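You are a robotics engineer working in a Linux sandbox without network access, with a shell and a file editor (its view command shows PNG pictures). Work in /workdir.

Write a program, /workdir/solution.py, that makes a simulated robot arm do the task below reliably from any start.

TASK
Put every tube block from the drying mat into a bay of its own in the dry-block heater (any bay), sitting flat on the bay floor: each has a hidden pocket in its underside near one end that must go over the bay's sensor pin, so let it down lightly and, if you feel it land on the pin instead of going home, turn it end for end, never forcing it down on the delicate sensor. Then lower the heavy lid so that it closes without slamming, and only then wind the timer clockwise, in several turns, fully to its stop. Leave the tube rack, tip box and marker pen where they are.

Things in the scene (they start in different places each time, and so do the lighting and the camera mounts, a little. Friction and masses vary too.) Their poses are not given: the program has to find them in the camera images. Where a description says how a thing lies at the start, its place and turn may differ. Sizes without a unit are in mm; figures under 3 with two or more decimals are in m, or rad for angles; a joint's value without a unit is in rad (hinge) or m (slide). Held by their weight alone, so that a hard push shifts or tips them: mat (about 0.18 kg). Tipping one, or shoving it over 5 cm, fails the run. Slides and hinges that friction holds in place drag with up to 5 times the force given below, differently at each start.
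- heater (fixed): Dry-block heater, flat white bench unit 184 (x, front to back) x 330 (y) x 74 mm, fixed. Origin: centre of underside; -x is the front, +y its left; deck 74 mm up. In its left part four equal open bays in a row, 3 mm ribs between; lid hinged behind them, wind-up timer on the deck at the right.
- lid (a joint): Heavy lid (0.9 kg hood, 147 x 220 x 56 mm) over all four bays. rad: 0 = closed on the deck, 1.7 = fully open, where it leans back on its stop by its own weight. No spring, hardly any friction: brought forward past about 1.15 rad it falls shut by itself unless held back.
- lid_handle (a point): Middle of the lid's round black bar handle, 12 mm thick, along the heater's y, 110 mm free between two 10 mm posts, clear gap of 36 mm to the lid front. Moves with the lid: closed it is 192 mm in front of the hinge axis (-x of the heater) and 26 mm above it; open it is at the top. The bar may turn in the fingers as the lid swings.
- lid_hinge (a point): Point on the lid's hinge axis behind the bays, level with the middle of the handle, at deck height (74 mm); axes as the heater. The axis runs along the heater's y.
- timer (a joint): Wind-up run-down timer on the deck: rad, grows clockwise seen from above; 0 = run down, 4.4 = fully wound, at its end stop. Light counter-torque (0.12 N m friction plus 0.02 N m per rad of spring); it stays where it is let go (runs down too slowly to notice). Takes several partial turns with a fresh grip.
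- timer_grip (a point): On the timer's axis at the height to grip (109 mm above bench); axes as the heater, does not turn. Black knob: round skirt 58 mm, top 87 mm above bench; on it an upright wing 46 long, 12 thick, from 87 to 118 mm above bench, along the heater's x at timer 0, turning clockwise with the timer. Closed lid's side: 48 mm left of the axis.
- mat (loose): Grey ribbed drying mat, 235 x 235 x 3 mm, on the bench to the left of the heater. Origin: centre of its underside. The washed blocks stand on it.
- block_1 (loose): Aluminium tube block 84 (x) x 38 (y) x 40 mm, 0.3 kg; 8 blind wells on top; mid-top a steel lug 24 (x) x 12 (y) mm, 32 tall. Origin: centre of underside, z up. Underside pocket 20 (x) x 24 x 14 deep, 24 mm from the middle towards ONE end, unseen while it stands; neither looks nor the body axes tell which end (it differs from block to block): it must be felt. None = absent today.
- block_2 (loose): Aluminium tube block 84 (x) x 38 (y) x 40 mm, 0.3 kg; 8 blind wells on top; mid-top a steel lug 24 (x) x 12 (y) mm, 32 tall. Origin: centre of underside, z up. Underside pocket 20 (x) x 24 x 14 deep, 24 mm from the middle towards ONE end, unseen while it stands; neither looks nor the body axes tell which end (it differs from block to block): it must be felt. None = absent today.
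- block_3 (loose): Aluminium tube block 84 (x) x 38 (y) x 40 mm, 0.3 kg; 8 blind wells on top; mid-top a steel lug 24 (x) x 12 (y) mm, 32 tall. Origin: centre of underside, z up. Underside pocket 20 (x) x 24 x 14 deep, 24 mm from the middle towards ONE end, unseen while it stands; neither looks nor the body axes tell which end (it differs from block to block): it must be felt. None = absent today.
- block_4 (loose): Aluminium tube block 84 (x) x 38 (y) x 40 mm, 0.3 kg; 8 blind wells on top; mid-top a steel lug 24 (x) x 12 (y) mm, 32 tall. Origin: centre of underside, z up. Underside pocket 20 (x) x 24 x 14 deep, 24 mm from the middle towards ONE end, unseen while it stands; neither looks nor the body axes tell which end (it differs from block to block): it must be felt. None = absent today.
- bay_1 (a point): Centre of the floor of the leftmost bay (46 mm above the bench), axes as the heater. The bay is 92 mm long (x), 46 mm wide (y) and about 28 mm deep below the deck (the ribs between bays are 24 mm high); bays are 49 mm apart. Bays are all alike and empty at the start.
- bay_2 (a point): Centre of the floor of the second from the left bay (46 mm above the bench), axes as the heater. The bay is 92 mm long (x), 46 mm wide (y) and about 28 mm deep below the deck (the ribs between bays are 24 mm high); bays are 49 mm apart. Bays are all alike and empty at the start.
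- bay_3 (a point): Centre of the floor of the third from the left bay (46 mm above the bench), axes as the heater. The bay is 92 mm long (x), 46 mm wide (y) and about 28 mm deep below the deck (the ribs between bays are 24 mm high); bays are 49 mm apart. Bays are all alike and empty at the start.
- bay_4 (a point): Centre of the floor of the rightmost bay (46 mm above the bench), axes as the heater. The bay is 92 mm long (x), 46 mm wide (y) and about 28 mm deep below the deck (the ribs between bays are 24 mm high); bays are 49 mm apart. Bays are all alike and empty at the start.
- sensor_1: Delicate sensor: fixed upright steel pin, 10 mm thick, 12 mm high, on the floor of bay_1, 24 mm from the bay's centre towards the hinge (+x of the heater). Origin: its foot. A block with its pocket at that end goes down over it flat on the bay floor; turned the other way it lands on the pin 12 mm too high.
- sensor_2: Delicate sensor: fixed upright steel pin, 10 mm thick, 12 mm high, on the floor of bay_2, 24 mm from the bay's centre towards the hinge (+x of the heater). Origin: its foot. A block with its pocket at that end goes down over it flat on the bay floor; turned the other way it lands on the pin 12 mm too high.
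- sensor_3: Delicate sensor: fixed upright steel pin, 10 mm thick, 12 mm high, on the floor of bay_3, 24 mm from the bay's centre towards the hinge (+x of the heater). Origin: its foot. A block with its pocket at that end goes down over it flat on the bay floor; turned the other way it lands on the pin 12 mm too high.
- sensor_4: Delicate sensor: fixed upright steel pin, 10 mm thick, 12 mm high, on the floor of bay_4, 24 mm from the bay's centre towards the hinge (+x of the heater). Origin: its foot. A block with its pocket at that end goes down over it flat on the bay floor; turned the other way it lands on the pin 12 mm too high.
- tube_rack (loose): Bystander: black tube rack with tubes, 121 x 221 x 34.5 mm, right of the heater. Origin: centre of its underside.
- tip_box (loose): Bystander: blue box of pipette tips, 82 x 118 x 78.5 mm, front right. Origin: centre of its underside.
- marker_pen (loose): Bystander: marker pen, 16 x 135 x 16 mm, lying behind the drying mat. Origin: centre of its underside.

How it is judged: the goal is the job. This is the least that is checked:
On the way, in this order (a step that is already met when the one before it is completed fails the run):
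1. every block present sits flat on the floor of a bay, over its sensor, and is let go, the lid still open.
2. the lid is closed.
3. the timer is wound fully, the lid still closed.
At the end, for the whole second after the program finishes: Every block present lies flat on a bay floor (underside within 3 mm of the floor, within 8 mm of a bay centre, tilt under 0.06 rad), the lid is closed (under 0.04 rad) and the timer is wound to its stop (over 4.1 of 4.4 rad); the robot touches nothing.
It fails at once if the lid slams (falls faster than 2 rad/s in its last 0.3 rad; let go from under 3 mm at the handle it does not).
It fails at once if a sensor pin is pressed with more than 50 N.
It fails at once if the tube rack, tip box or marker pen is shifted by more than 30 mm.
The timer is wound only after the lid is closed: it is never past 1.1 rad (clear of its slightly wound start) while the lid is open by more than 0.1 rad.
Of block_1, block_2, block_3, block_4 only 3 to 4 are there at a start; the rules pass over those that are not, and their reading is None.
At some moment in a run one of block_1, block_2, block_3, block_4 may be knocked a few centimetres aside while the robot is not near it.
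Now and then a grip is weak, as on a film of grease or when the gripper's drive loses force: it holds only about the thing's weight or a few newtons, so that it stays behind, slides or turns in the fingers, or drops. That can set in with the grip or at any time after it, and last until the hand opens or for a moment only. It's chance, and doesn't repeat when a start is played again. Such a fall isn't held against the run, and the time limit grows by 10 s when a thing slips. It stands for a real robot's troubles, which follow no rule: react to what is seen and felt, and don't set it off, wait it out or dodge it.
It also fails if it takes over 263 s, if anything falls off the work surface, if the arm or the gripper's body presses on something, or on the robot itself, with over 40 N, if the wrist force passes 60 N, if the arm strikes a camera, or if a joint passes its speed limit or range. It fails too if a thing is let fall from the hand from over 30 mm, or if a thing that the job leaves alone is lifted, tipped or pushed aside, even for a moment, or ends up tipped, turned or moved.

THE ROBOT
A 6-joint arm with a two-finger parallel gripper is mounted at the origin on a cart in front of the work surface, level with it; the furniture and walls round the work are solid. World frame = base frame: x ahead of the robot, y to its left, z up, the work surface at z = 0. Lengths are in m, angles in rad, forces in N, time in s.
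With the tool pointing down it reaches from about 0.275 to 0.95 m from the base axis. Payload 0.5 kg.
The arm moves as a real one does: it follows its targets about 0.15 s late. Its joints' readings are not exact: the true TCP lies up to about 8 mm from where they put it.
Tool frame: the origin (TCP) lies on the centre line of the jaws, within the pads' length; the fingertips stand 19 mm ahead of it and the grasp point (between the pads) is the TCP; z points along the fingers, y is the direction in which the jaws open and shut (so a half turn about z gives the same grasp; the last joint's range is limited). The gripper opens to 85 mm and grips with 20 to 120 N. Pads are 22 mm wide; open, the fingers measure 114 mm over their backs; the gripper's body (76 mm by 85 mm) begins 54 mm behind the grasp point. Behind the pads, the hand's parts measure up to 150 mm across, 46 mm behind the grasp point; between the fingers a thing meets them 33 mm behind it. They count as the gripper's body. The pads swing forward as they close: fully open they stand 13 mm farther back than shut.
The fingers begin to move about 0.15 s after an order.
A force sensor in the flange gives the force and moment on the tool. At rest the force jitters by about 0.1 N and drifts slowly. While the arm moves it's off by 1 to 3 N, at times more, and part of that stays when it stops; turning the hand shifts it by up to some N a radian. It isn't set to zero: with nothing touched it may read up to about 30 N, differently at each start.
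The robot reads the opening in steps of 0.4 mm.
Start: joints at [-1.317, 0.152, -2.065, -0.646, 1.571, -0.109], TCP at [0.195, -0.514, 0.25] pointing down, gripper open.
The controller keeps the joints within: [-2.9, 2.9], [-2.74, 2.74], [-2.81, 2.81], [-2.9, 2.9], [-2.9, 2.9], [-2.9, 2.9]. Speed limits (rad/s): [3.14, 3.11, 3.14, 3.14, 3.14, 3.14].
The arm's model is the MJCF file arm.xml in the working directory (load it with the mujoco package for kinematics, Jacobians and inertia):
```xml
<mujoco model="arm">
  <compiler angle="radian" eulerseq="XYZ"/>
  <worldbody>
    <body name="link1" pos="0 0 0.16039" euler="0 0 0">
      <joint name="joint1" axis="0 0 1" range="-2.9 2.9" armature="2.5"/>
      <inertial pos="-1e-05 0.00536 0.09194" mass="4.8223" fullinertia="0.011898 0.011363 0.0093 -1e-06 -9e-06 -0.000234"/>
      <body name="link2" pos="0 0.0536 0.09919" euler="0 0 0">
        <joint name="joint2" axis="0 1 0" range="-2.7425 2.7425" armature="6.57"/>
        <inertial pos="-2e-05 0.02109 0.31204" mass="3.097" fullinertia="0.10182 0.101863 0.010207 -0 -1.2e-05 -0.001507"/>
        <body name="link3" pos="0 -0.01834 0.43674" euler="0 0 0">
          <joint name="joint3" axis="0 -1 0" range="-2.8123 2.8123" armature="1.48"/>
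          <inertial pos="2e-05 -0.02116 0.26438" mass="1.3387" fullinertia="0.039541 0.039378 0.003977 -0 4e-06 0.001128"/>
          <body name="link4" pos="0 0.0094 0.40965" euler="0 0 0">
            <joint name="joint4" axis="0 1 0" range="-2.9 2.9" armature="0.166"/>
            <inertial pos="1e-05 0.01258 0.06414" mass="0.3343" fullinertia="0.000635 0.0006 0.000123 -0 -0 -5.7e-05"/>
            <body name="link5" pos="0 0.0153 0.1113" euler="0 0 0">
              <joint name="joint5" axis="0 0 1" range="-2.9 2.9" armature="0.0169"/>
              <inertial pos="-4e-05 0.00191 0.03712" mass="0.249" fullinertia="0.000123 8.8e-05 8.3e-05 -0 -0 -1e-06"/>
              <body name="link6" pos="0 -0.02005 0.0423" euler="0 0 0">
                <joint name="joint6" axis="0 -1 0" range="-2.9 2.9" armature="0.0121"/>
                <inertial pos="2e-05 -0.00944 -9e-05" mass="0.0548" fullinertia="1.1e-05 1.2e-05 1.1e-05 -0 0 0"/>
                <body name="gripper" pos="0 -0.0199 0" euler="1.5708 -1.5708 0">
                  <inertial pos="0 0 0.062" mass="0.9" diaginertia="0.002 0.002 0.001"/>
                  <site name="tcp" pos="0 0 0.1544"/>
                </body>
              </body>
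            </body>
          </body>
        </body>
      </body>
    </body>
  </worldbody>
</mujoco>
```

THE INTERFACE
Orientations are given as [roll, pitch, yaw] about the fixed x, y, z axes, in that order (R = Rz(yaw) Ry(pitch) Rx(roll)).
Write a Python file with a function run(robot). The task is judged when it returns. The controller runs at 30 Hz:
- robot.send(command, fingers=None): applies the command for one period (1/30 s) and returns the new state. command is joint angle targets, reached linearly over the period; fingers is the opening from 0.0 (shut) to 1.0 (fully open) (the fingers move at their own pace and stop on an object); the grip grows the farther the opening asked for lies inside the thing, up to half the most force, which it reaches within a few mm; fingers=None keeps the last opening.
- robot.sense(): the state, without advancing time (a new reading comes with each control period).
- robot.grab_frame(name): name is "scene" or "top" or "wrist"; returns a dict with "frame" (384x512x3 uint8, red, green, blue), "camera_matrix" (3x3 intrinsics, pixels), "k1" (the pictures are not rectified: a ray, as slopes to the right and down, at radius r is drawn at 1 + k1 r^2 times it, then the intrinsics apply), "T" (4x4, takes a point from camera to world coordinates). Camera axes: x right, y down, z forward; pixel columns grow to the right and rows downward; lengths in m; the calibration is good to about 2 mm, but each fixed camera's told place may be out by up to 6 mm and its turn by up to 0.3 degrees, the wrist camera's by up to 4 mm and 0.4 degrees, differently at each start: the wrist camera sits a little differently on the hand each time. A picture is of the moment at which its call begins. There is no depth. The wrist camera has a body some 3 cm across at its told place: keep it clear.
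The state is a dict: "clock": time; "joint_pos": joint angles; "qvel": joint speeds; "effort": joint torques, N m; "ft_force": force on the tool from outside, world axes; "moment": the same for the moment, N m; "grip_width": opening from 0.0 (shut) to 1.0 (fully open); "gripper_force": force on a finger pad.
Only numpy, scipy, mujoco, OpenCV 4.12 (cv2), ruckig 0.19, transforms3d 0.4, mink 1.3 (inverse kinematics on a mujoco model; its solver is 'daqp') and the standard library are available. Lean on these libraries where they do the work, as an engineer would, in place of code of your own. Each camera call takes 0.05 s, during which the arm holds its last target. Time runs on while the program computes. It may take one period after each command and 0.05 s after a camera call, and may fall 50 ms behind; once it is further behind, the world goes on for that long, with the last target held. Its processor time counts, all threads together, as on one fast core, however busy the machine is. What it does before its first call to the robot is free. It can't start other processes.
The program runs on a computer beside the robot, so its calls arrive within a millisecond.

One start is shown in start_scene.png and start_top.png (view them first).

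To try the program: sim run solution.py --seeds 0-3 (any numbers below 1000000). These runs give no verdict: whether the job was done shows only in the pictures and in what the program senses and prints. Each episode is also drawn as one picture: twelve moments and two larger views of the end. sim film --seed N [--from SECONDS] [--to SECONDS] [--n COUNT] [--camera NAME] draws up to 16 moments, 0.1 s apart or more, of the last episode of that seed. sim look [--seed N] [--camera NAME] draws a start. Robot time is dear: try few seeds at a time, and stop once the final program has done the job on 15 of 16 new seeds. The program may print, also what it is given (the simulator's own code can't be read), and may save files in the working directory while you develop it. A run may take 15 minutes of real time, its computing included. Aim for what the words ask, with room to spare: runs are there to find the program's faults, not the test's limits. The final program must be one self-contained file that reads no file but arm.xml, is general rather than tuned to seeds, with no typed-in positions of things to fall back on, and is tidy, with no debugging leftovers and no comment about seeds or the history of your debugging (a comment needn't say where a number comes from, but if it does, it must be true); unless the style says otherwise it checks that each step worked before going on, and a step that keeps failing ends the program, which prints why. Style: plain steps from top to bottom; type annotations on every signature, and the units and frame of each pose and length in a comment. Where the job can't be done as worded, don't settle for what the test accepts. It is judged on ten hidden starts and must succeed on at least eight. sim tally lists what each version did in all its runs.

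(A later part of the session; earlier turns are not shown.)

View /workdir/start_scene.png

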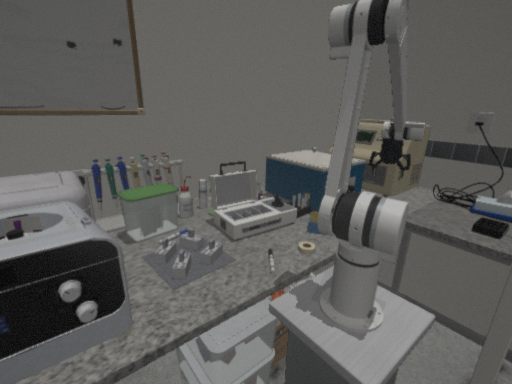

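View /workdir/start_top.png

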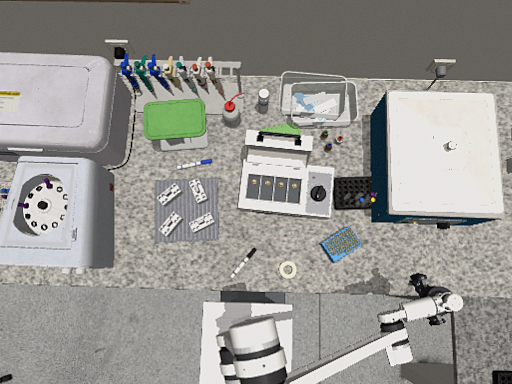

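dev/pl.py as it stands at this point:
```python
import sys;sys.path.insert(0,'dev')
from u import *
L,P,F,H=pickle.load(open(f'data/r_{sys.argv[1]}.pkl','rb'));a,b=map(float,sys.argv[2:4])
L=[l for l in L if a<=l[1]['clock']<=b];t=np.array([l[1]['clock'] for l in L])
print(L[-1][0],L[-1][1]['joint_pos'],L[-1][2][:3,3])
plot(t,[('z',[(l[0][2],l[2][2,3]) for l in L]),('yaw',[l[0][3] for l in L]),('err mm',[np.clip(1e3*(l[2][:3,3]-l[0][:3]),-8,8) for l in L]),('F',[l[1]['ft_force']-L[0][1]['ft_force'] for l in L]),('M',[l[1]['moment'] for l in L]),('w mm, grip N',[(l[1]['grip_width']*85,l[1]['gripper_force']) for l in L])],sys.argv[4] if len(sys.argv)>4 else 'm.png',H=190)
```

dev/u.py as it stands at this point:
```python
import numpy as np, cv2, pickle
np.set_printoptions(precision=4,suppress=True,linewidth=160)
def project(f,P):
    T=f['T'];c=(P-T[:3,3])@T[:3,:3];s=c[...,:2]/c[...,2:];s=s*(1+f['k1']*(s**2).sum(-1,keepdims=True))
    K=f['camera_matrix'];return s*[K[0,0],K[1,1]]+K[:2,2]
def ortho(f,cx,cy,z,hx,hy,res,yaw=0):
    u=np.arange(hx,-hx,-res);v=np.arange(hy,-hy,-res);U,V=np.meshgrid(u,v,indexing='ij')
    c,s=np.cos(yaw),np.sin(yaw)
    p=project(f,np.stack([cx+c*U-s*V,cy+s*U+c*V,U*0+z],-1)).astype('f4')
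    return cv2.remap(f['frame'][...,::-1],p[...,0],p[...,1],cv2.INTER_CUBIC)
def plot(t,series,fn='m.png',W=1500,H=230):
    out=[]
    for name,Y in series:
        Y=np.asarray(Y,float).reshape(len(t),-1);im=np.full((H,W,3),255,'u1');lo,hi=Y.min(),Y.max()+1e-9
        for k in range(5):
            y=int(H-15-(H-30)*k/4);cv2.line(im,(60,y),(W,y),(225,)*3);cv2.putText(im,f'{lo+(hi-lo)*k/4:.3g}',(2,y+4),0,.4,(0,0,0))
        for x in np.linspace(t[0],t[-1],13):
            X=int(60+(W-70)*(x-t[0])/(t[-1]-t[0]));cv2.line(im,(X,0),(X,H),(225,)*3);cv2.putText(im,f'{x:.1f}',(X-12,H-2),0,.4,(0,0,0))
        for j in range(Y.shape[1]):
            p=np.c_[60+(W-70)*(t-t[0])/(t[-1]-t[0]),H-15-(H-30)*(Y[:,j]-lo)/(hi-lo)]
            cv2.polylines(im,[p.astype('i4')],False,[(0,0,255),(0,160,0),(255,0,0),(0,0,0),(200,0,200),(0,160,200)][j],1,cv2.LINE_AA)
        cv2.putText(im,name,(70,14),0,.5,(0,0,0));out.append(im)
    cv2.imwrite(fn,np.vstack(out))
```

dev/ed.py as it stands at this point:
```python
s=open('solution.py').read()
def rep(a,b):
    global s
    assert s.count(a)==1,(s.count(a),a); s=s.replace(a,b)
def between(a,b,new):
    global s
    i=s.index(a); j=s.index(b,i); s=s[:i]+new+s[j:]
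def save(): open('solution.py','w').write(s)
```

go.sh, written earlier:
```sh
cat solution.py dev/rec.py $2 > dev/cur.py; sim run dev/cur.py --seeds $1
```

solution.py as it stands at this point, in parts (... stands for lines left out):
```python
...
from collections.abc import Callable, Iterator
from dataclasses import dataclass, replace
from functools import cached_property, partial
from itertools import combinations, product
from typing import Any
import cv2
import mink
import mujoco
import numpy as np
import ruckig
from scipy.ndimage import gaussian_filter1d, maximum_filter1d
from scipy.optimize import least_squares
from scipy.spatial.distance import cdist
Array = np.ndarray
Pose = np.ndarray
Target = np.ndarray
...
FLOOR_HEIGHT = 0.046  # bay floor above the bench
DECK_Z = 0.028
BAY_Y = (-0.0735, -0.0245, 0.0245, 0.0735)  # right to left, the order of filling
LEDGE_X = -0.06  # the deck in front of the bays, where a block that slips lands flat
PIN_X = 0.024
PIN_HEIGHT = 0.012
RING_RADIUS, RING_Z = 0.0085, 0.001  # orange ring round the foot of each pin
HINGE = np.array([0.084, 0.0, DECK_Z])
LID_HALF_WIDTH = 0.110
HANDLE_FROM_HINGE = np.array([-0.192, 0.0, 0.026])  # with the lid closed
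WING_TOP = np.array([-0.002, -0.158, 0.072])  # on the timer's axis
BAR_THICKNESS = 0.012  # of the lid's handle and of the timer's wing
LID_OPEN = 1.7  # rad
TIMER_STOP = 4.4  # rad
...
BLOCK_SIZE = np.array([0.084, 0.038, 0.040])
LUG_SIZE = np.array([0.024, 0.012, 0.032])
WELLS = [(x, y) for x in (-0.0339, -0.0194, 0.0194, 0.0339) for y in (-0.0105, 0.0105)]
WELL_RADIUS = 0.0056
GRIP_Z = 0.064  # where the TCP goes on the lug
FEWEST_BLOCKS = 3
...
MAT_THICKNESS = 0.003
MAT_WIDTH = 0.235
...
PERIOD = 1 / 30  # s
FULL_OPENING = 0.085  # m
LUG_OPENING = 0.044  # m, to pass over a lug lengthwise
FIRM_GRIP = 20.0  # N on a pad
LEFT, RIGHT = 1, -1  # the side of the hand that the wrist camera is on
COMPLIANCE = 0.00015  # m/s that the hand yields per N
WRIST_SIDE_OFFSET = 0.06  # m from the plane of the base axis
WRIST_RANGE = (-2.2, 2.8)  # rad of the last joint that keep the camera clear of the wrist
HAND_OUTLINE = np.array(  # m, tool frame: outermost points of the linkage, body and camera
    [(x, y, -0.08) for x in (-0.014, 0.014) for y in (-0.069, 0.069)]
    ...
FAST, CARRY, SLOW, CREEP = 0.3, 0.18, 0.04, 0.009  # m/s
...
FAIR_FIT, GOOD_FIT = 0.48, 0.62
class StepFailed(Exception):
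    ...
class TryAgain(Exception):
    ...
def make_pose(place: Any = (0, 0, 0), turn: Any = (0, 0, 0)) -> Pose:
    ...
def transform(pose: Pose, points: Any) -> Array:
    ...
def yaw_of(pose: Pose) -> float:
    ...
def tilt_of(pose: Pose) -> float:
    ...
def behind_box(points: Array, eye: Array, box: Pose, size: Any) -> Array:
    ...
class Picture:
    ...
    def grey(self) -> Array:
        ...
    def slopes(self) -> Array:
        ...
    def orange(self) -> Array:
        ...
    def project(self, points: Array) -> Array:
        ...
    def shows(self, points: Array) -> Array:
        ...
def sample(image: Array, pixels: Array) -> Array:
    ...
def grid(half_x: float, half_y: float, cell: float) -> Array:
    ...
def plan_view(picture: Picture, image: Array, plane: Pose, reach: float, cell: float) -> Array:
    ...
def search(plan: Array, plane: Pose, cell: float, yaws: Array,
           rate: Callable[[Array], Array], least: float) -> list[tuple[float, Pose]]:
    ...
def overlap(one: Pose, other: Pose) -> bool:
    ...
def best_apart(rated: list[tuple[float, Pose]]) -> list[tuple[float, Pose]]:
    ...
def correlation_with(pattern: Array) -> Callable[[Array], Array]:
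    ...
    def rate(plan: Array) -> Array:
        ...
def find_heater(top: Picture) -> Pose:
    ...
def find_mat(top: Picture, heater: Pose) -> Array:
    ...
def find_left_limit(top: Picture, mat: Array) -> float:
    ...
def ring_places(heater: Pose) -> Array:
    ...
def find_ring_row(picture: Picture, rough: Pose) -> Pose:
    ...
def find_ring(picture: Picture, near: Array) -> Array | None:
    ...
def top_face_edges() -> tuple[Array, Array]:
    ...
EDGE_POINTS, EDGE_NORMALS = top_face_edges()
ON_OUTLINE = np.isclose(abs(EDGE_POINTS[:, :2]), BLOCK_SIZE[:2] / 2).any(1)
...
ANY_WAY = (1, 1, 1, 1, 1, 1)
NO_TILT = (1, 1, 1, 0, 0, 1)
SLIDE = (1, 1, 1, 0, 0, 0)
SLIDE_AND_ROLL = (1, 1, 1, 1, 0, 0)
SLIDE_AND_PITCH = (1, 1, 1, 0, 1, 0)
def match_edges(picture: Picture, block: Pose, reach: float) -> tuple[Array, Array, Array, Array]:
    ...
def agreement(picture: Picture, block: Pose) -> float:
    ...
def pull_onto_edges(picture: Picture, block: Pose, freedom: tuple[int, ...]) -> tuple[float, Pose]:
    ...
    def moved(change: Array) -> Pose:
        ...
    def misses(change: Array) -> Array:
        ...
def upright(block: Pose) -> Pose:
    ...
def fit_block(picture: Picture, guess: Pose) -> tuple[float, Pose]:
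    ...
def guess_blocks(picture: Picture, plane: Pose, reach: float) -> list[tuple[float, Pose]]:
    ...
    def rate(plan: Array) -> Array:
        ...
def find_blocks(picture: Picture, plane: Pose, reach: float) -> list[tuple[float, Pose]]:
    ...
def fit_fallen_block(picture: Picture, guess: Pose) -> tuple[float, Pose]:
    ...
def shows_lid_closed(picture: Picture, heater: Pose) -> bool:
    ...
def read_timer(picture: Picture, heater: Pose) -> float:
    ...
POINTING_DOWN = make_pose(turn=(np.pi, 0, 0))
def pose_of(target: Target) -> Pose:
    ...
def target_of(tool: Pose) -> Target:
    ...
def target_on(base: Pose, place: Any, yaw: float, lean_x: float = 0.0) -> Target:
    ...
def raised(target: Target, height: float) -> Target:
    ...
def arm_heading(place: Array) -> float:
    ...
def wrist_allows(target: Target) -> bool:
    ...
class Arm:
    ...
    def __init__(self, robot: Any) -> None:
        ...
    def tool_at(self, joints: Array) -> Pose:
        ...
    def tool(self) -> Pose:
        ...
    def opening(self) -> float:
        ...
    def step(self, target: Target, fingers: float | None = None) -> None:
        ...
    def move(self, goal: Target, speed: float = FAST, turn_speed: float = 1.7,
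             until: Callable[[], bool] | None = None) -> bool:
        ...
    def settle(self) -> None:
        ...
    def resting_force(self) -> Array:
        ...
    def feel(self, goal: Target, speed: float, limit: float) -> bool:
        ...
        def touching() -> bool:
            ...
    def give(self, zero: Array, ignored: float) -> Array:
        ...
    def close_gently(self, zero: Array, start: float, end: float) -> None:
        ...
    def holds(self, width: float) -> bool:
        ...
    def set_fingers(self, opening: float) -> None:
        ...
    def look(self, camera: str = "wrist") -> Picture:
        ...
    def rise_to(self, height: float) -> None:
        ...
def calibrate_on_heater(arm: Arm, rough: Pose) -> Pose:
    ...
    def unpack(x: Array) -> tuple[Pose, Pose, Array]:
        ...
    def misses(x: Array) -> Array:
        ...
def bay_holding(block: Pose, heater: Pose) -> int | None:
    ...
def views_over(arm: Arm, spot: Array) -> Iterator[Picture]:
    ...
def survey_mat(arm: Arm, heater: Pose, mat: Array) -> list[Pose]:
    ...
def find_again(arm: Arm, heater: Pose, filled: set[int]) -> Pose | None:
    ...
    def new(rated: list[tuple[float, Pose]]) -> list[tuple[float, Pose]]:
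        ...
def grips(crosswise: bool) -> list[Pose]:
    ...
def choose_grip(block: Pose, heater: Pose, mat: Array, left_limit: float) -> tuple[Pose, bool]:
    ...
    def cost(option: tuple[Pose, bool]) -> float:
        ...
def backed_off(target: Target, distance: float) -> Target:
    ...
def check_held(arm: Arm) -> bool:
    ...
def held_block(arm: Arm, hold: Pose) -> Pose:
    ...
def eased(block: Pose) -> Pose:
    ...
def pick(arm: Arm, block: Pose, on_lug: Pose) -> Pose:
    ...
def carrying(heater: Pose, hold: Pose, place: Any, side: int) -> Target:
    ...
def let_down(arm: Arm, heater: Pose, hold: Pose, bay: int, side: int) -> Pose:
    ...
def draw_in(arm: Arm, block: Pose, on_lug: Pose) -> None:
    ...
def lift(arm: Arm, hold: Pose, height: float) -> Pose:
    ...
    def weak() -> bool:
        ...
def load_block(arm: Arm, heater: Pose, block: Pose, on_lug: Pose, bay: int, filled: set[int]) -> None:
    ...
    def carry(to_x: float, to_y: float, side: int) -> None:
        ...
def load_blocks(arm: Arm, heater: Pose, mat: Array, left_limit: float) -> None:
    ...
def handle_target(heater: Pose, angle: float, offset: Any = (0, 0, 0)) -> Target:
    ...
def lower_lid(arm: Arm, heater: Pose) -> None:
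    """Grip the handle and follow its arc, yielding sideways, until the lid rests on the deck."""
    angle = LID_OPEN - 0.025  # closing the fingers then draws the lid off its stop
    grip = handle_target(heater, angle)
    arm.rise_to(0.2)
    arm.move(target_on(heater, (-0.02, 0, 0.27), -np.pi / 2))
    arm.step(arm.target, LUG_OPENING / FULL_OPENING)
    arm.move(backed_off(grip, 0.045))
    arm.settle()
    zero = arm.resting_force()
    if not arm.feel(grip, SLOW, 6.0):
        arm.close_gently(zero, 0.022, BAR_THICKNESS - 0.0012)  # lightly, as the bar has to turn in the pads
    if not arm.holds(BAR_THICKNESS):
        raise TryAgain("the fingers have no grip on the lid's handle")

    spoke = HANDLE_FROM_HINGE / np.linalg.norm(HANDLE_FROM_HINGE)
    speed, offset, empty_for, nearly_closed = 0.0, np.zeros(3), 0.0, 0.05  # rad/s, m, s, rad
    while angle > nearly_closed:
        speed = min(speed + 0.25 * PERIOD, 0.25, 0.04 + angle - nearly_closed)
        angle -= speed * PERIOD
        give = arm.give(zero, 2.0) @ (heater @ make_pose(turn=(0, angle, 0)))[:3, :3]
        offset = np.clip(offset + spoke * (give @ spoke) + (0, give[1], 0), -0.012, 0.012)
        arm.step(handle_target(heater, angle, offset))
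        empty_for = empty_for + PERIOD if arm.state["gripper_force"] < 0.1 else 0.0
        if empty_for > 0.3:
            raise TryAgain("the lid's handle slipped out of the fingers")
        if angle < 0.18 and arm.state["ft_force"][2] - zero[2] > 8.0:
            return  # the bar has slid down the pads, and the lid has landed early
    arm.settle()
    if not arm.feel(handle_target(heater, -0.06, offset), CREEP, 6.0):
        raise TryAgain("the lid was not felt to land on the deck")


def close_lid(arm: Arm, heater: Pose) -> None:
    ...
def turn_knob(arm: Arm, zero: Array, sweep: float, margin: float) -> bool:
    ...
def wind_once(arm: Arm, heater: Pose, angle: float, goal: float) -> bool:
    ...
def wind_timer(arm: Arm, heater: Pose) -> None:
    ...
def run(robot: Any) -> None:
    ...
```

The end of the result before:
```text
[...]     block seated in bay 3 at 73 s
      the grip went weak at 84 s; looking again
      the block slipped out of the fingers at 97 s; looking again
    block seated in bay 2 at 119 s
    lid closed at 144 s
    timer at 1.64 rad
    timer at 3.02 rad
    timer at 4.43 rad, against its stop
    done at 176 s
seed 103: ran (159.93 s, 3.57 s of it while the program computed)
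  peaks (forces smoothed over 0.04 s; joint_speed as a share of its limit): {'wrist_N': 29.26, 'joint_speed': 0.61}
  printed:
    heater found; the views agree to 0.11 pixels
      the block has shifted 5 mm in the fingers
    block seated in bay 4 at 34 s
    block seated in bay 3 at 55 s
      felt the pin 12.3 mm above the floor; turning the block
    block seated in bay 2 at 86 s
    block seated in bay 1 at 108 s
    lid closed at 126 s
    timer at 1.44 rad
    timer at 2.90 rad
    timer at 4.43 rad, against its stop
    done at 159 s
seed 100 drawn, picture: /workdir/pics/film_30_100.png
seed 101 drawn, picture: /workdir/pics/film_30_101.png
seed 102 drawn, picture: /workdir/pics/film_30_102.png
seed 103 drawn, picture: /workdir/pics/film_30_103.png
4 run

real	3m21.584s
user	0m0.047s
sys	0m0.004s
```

```bash
cd /workdir; cat > dev/skip.py <<'E'

def load_blocks(arm,*a): arm.set_fingers(LUG_OPENING)
E
sh go.sh 100 dev/skip.py | tee o.txt; n=$(grep -o 'r_[0-9]*' o.txt | cut -c3- | tail -1); python dev/pl.py $n 14 70
```

View /workdir/m.png

View /workdir/pics/film_30_102.png

```text
seed 100: ran (64.19 s, 0.17 s of it while the program computed)
  peaks (forces smoothed over 0.04 s; joint_speed as a share of its limit): {'wrist_N': 23.42, 'joint_speed': 0.53}
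  printed:
    heater found; the views agree to 0.11 pixels
      [dev] heater [0.5854 0.0023 0.0513] -0.095 rough err [-4.6 -7.6 -5.3] mount [-0.7 -2.6 -0.7] dq [ 0.002  -0.0074] cam [ 0.077 -0.023 -0.123]
    lid closed at 31 s
    timer at 1.72 rad
    timer at 3.06 rad
    timer at 4.39 rad, against its stop
    done at 63 s
      [dev] data/r_43606.pkl
seed 100 drawn, picture: /workdir/pics/film_31_100.png
1 run
[ 0.5684 -0.1565  0.22   -1.3554  0.      0.    ] [-0.3706  0.2799 -1.9952 -0.7064  1.5782  0.9849] [ 0.5683 -0.1565  0.2197]
```

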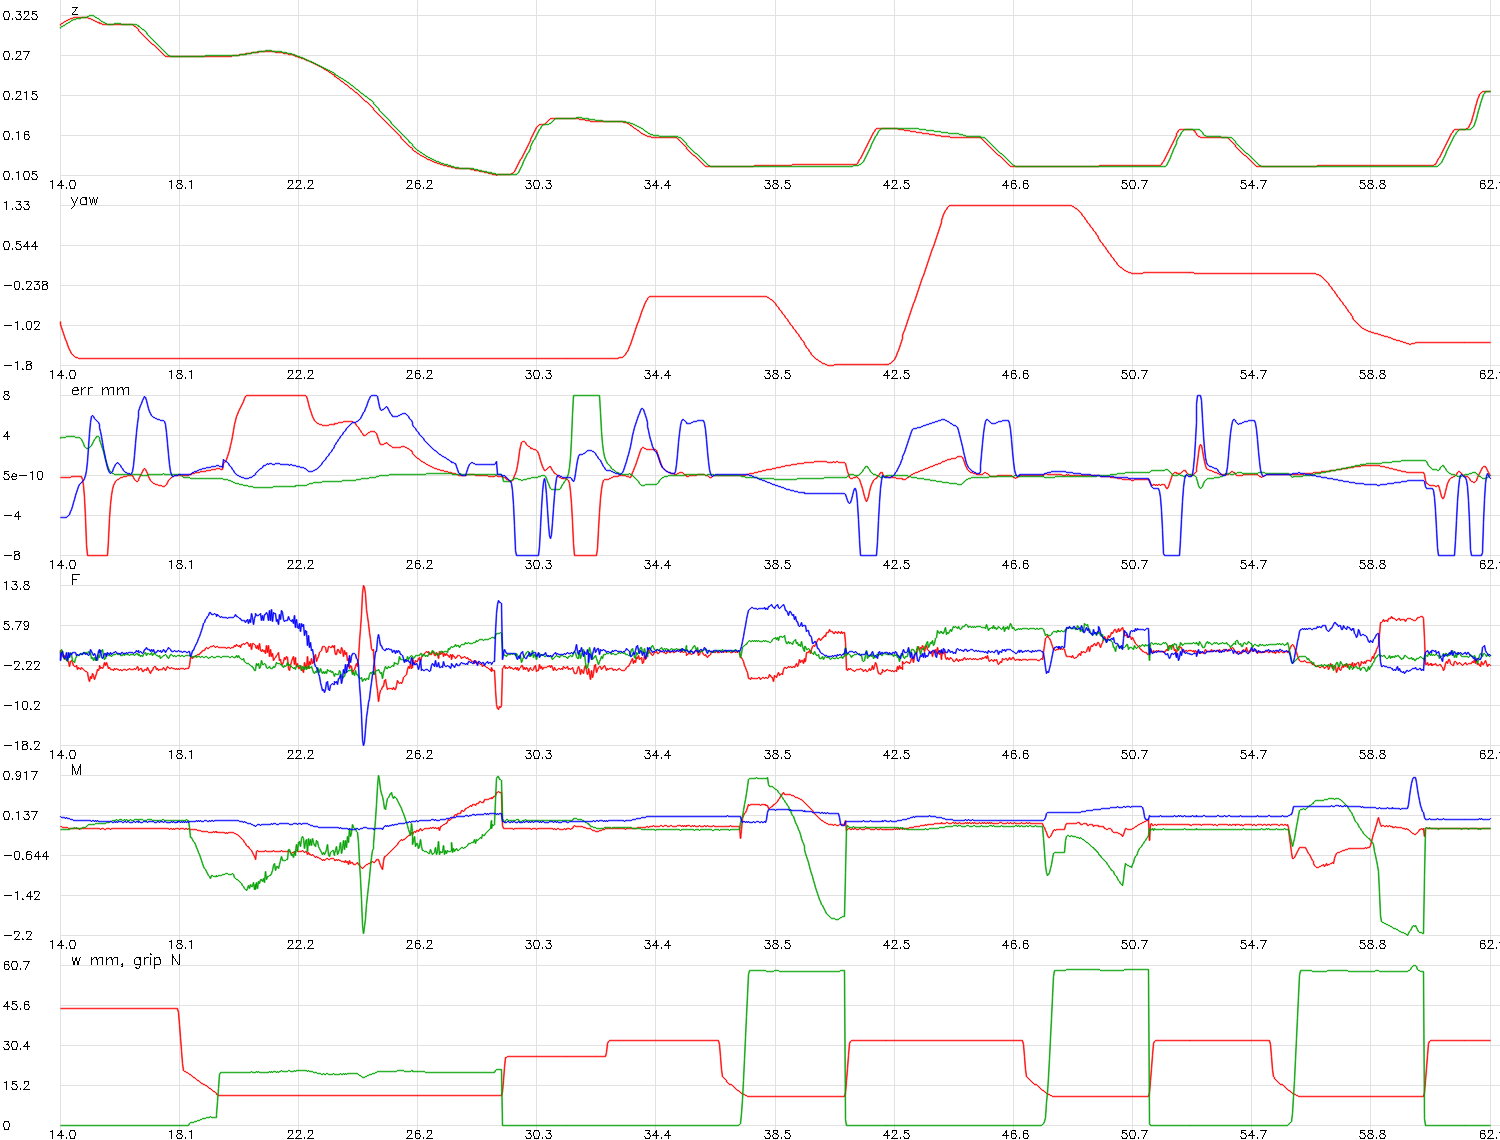

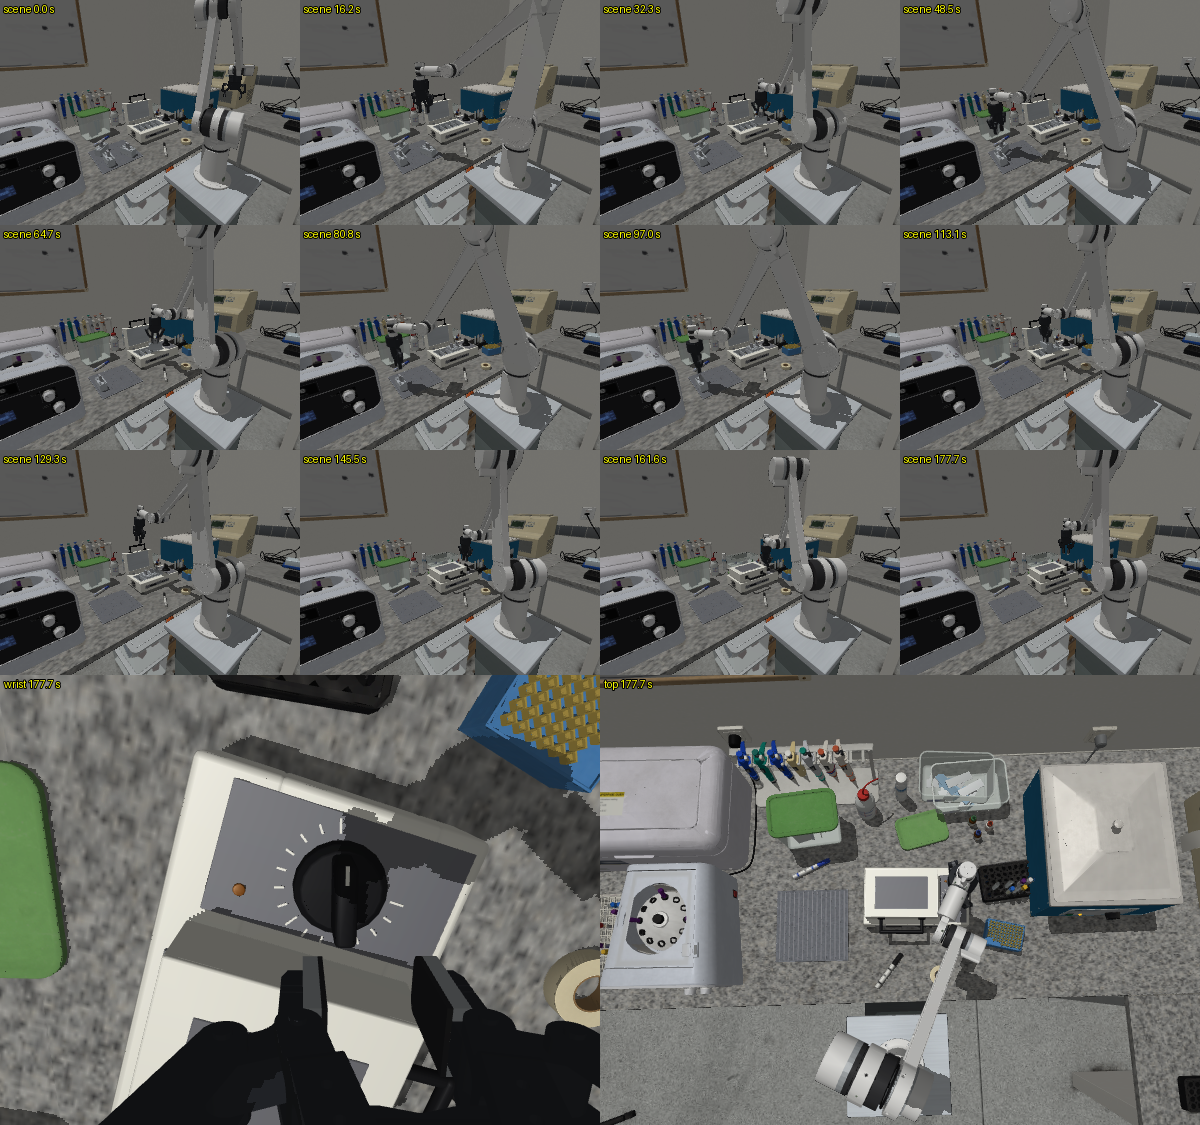

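```bash
cd /workdir; sh go.sh 100 | tee o.txt; n=$(grep -o 'r_[0-9]*' o.txt | cut -c3- | tail -1); python dev/pl.py $n 10 200
```

View /workdir/m.png

```text
seed 100: ran (200.6 s, 4.83 s of it while the program computed)
  peaks (forces smoothed over 0.04 s; joint_speed as a share of its limit): {'wrist_N': 39.41, 'joint_speed': 0.64}
  printed:
    heater found; the views agree to 0.11 pixels
      [dev] heater [0.5854 0.0022 0.0513] -0.095 rough err [-4.6 -7.4 -5.3] mount [-0.7 -2.6 -0.7] dq [ 0.0021 -0.0077] cam [ 0.077 -0.023 -0.123]
      felt the pin 12.3 mm above the floor; turning the block
    block seated in bay 4 at 41 s
      the grip went weak at 54 s; looking again
      felt the pin 12.6 mm above the floor; turning the block
    block seated in bay 3 at 86 s
      felt the pin 12.2 mm above the floor; turning the block
    block seated in bay 2 at 118 s
      felt the pin 12.4 mm above the floor; turning the block
    block seated in bay 1 at 148 s
    lid closed at 167 s
    timer at 1.72 rad
    timer at 3.06 rad
    timer at 4.39 rad, against its stop
    done at 199 s
      [dev] data/r_43606.pkl
seed 100 drawn, picture: /workdir/pics/film_32_100.png
1 run
[ 0.5686 -0.1561  0.22   -1.3559  0.      0.    ] [-0.3699  0.2801 -1.995  -0.7064  1.5785  0.9861] [ 0.5685 -0.1561  0.2197]
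```

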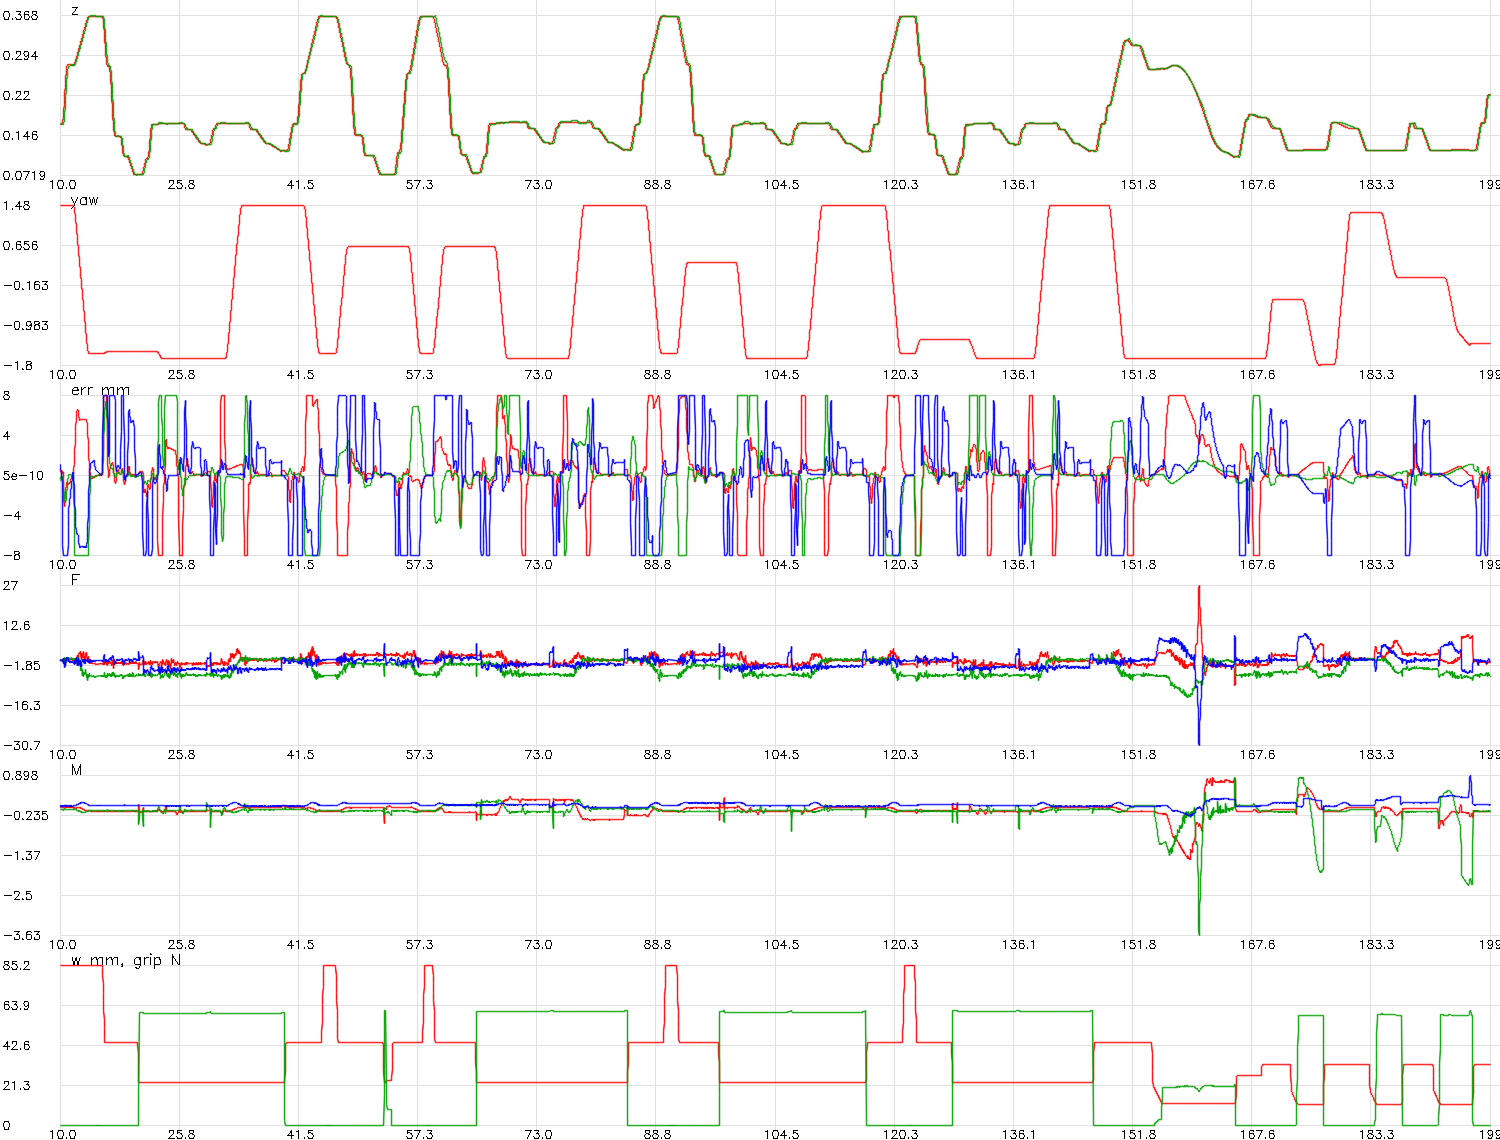

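```bash
cd /workdir; cat > dev/lid.py <<'E'
import sys;sys.path[:0]=['dev','.']
from u import plot
import pickle
from solution import *
L,P,F,H=pickle.load(open(f'data/r_{sys.argv[1]}.pkl','rb'))
k=[i for i,l in enumerate(L) if l[0][4]>.15 and l[1]['gripper_force']>1 and l[1]['grip_width']<.25];z=L[k[0]-20][1]['ft_force'];L=L[k[0]-10:k[-1]+5]
Hi=np.linalg.inv(H);T=np.array([transform(Hi,l[0][:3])-HINGE for l in L]);A=np.array([transform(Hi,l[2][:3,3])-HINGE for l in L]);f=np.array([(l[1]['ft_force']-z)@H[:3,:3] for l in L])
r=lambda v:np.hypot(v[:,0],v[:,2]);u=A/r(A)[:,None];R=np.linalg.norm(HANDLE_FROM_HINGE)
plot(np.array([l[1]['clock'] for l in L]),[('angle',np.arctan2(A[:,2],-A[:,0])-.1346),('dr target, actual; y target, actual mm',np.c_[r(T)-R,r(A)-R,T[:,1],A[:,1]]*1e3),('F radial,tang,y',np.c_[f[:,0]*u[:,0]+f[:,2]*u[:,2],f[:,0]*u[:,2]-f[:,2]*u[:,0],f[:,1]]),('lean err',[target_of(l[2])[4:]-l[0][4:] for l in L]),('qvel 2,3,4',[l[1]['qvel'][1:4] for l in L])],sys.argv[2],H=200)
E
python dev/lid.py 43606 m.png
```

View /workdir/m.png

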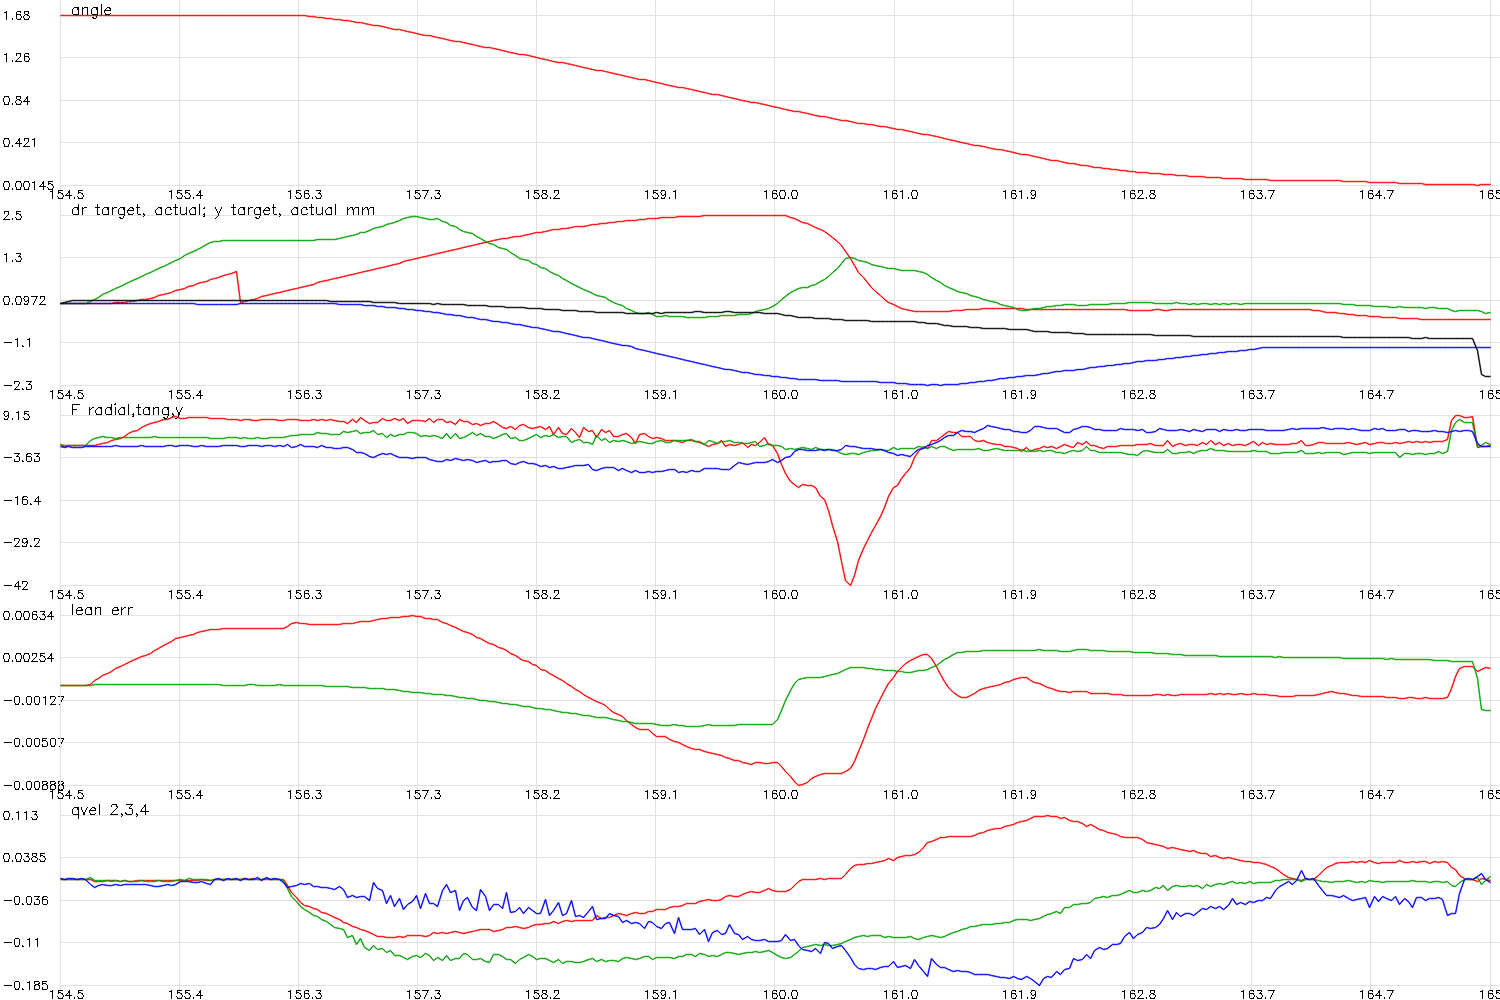

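```bash
cd /workdir; python - <<'E'
import sys;sys.path.insert(0,'dev')
from ed import *
rep("        speed = min(speed + 0.25 * PERIOD, 0.25, 0.04 + angle - nearly_closed)\n","""        # Slower on the way down, where the shoulder joint reverses and sticks for a moment.
        allowed = np.interp(angle, (nearly_closed, 0.13, 0.85, 1.1), (0.04, 0.12, 0.12, 0.25))  # rad to rad/s
        speed = min(speed + 0.25 * PERIOD, allowed)
""")
rep("give = arm.give(zero, 2.0) @","give = arm.give(zero, 7.0) @")
rep("BAR_THICKNESS - 0.0012)","BAR_THICKNESS - 0.001)")
save()
E
cat >> dev/skip.py <<'E'
def wind_timer(arm,*a): pass
E
sh go.sh 100 dev/skip.py; sh go.sh 2 dev/skip.py; python dev/lid.py 43606 m.png; python dev/lid.py 46255 m2.png; python -c "
import cv2,numpy as np
cv2.imwrite('m.png',np.vstack([cv2.imread(f)[:600] for f in('m.png','m2.png')]))"
```

View /workdir/m.png

```text
seed 100: ran (38.71 s, 0.12 s of it while the program computed)
  peaks (forces smoothed over 0.04 s; joint_speed as a share of its limit): {'wrist_N': 30.42, 'joint_speed': 0.53}
  printed:
    heater found; the views agree to 0.11 pixels
      [dev] heater [0.5854 0.0022 0.0512] -0.095 rough err [-4.6 -7.5 -5.2] mount [-0.8 -2.6 -0.7] dq [ 0.0021 -0.0076] cam [ 0.077 -0.023 -0.123]
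    lid closed at 36 s
    done at 37 s
      [dev] data/r_43606.pkl
seed 100 drawn, picture: /workdir/pics/film_33_100.png
1 run
seed 2: ran (37.07 s, 0.22 s of it while the program computed)
  peaks (forces smoothed over 0.04 s; joint_speed as a share of its limit): {'wrist_N': 31.94, 'joint_speed': 0.54}
  printed:
    heater found; the views agree to 0.13 pixels
      [dev] heater [ 0.4712 -0.0204  0.0494] -0.084 rough err [ 3.2  3.7 -3.4] mount [-1.5 -2.9 -0.8] dq [ 0.0028 -0.0083] cam [ 0.077 -0.023 -0.123]
    lid closed at 35 s
    done at 36 s
      [dev] data/r_46255.pkl
seed 2 drawn, picture: /workdir/pics/film_34_2.png
1 run
```

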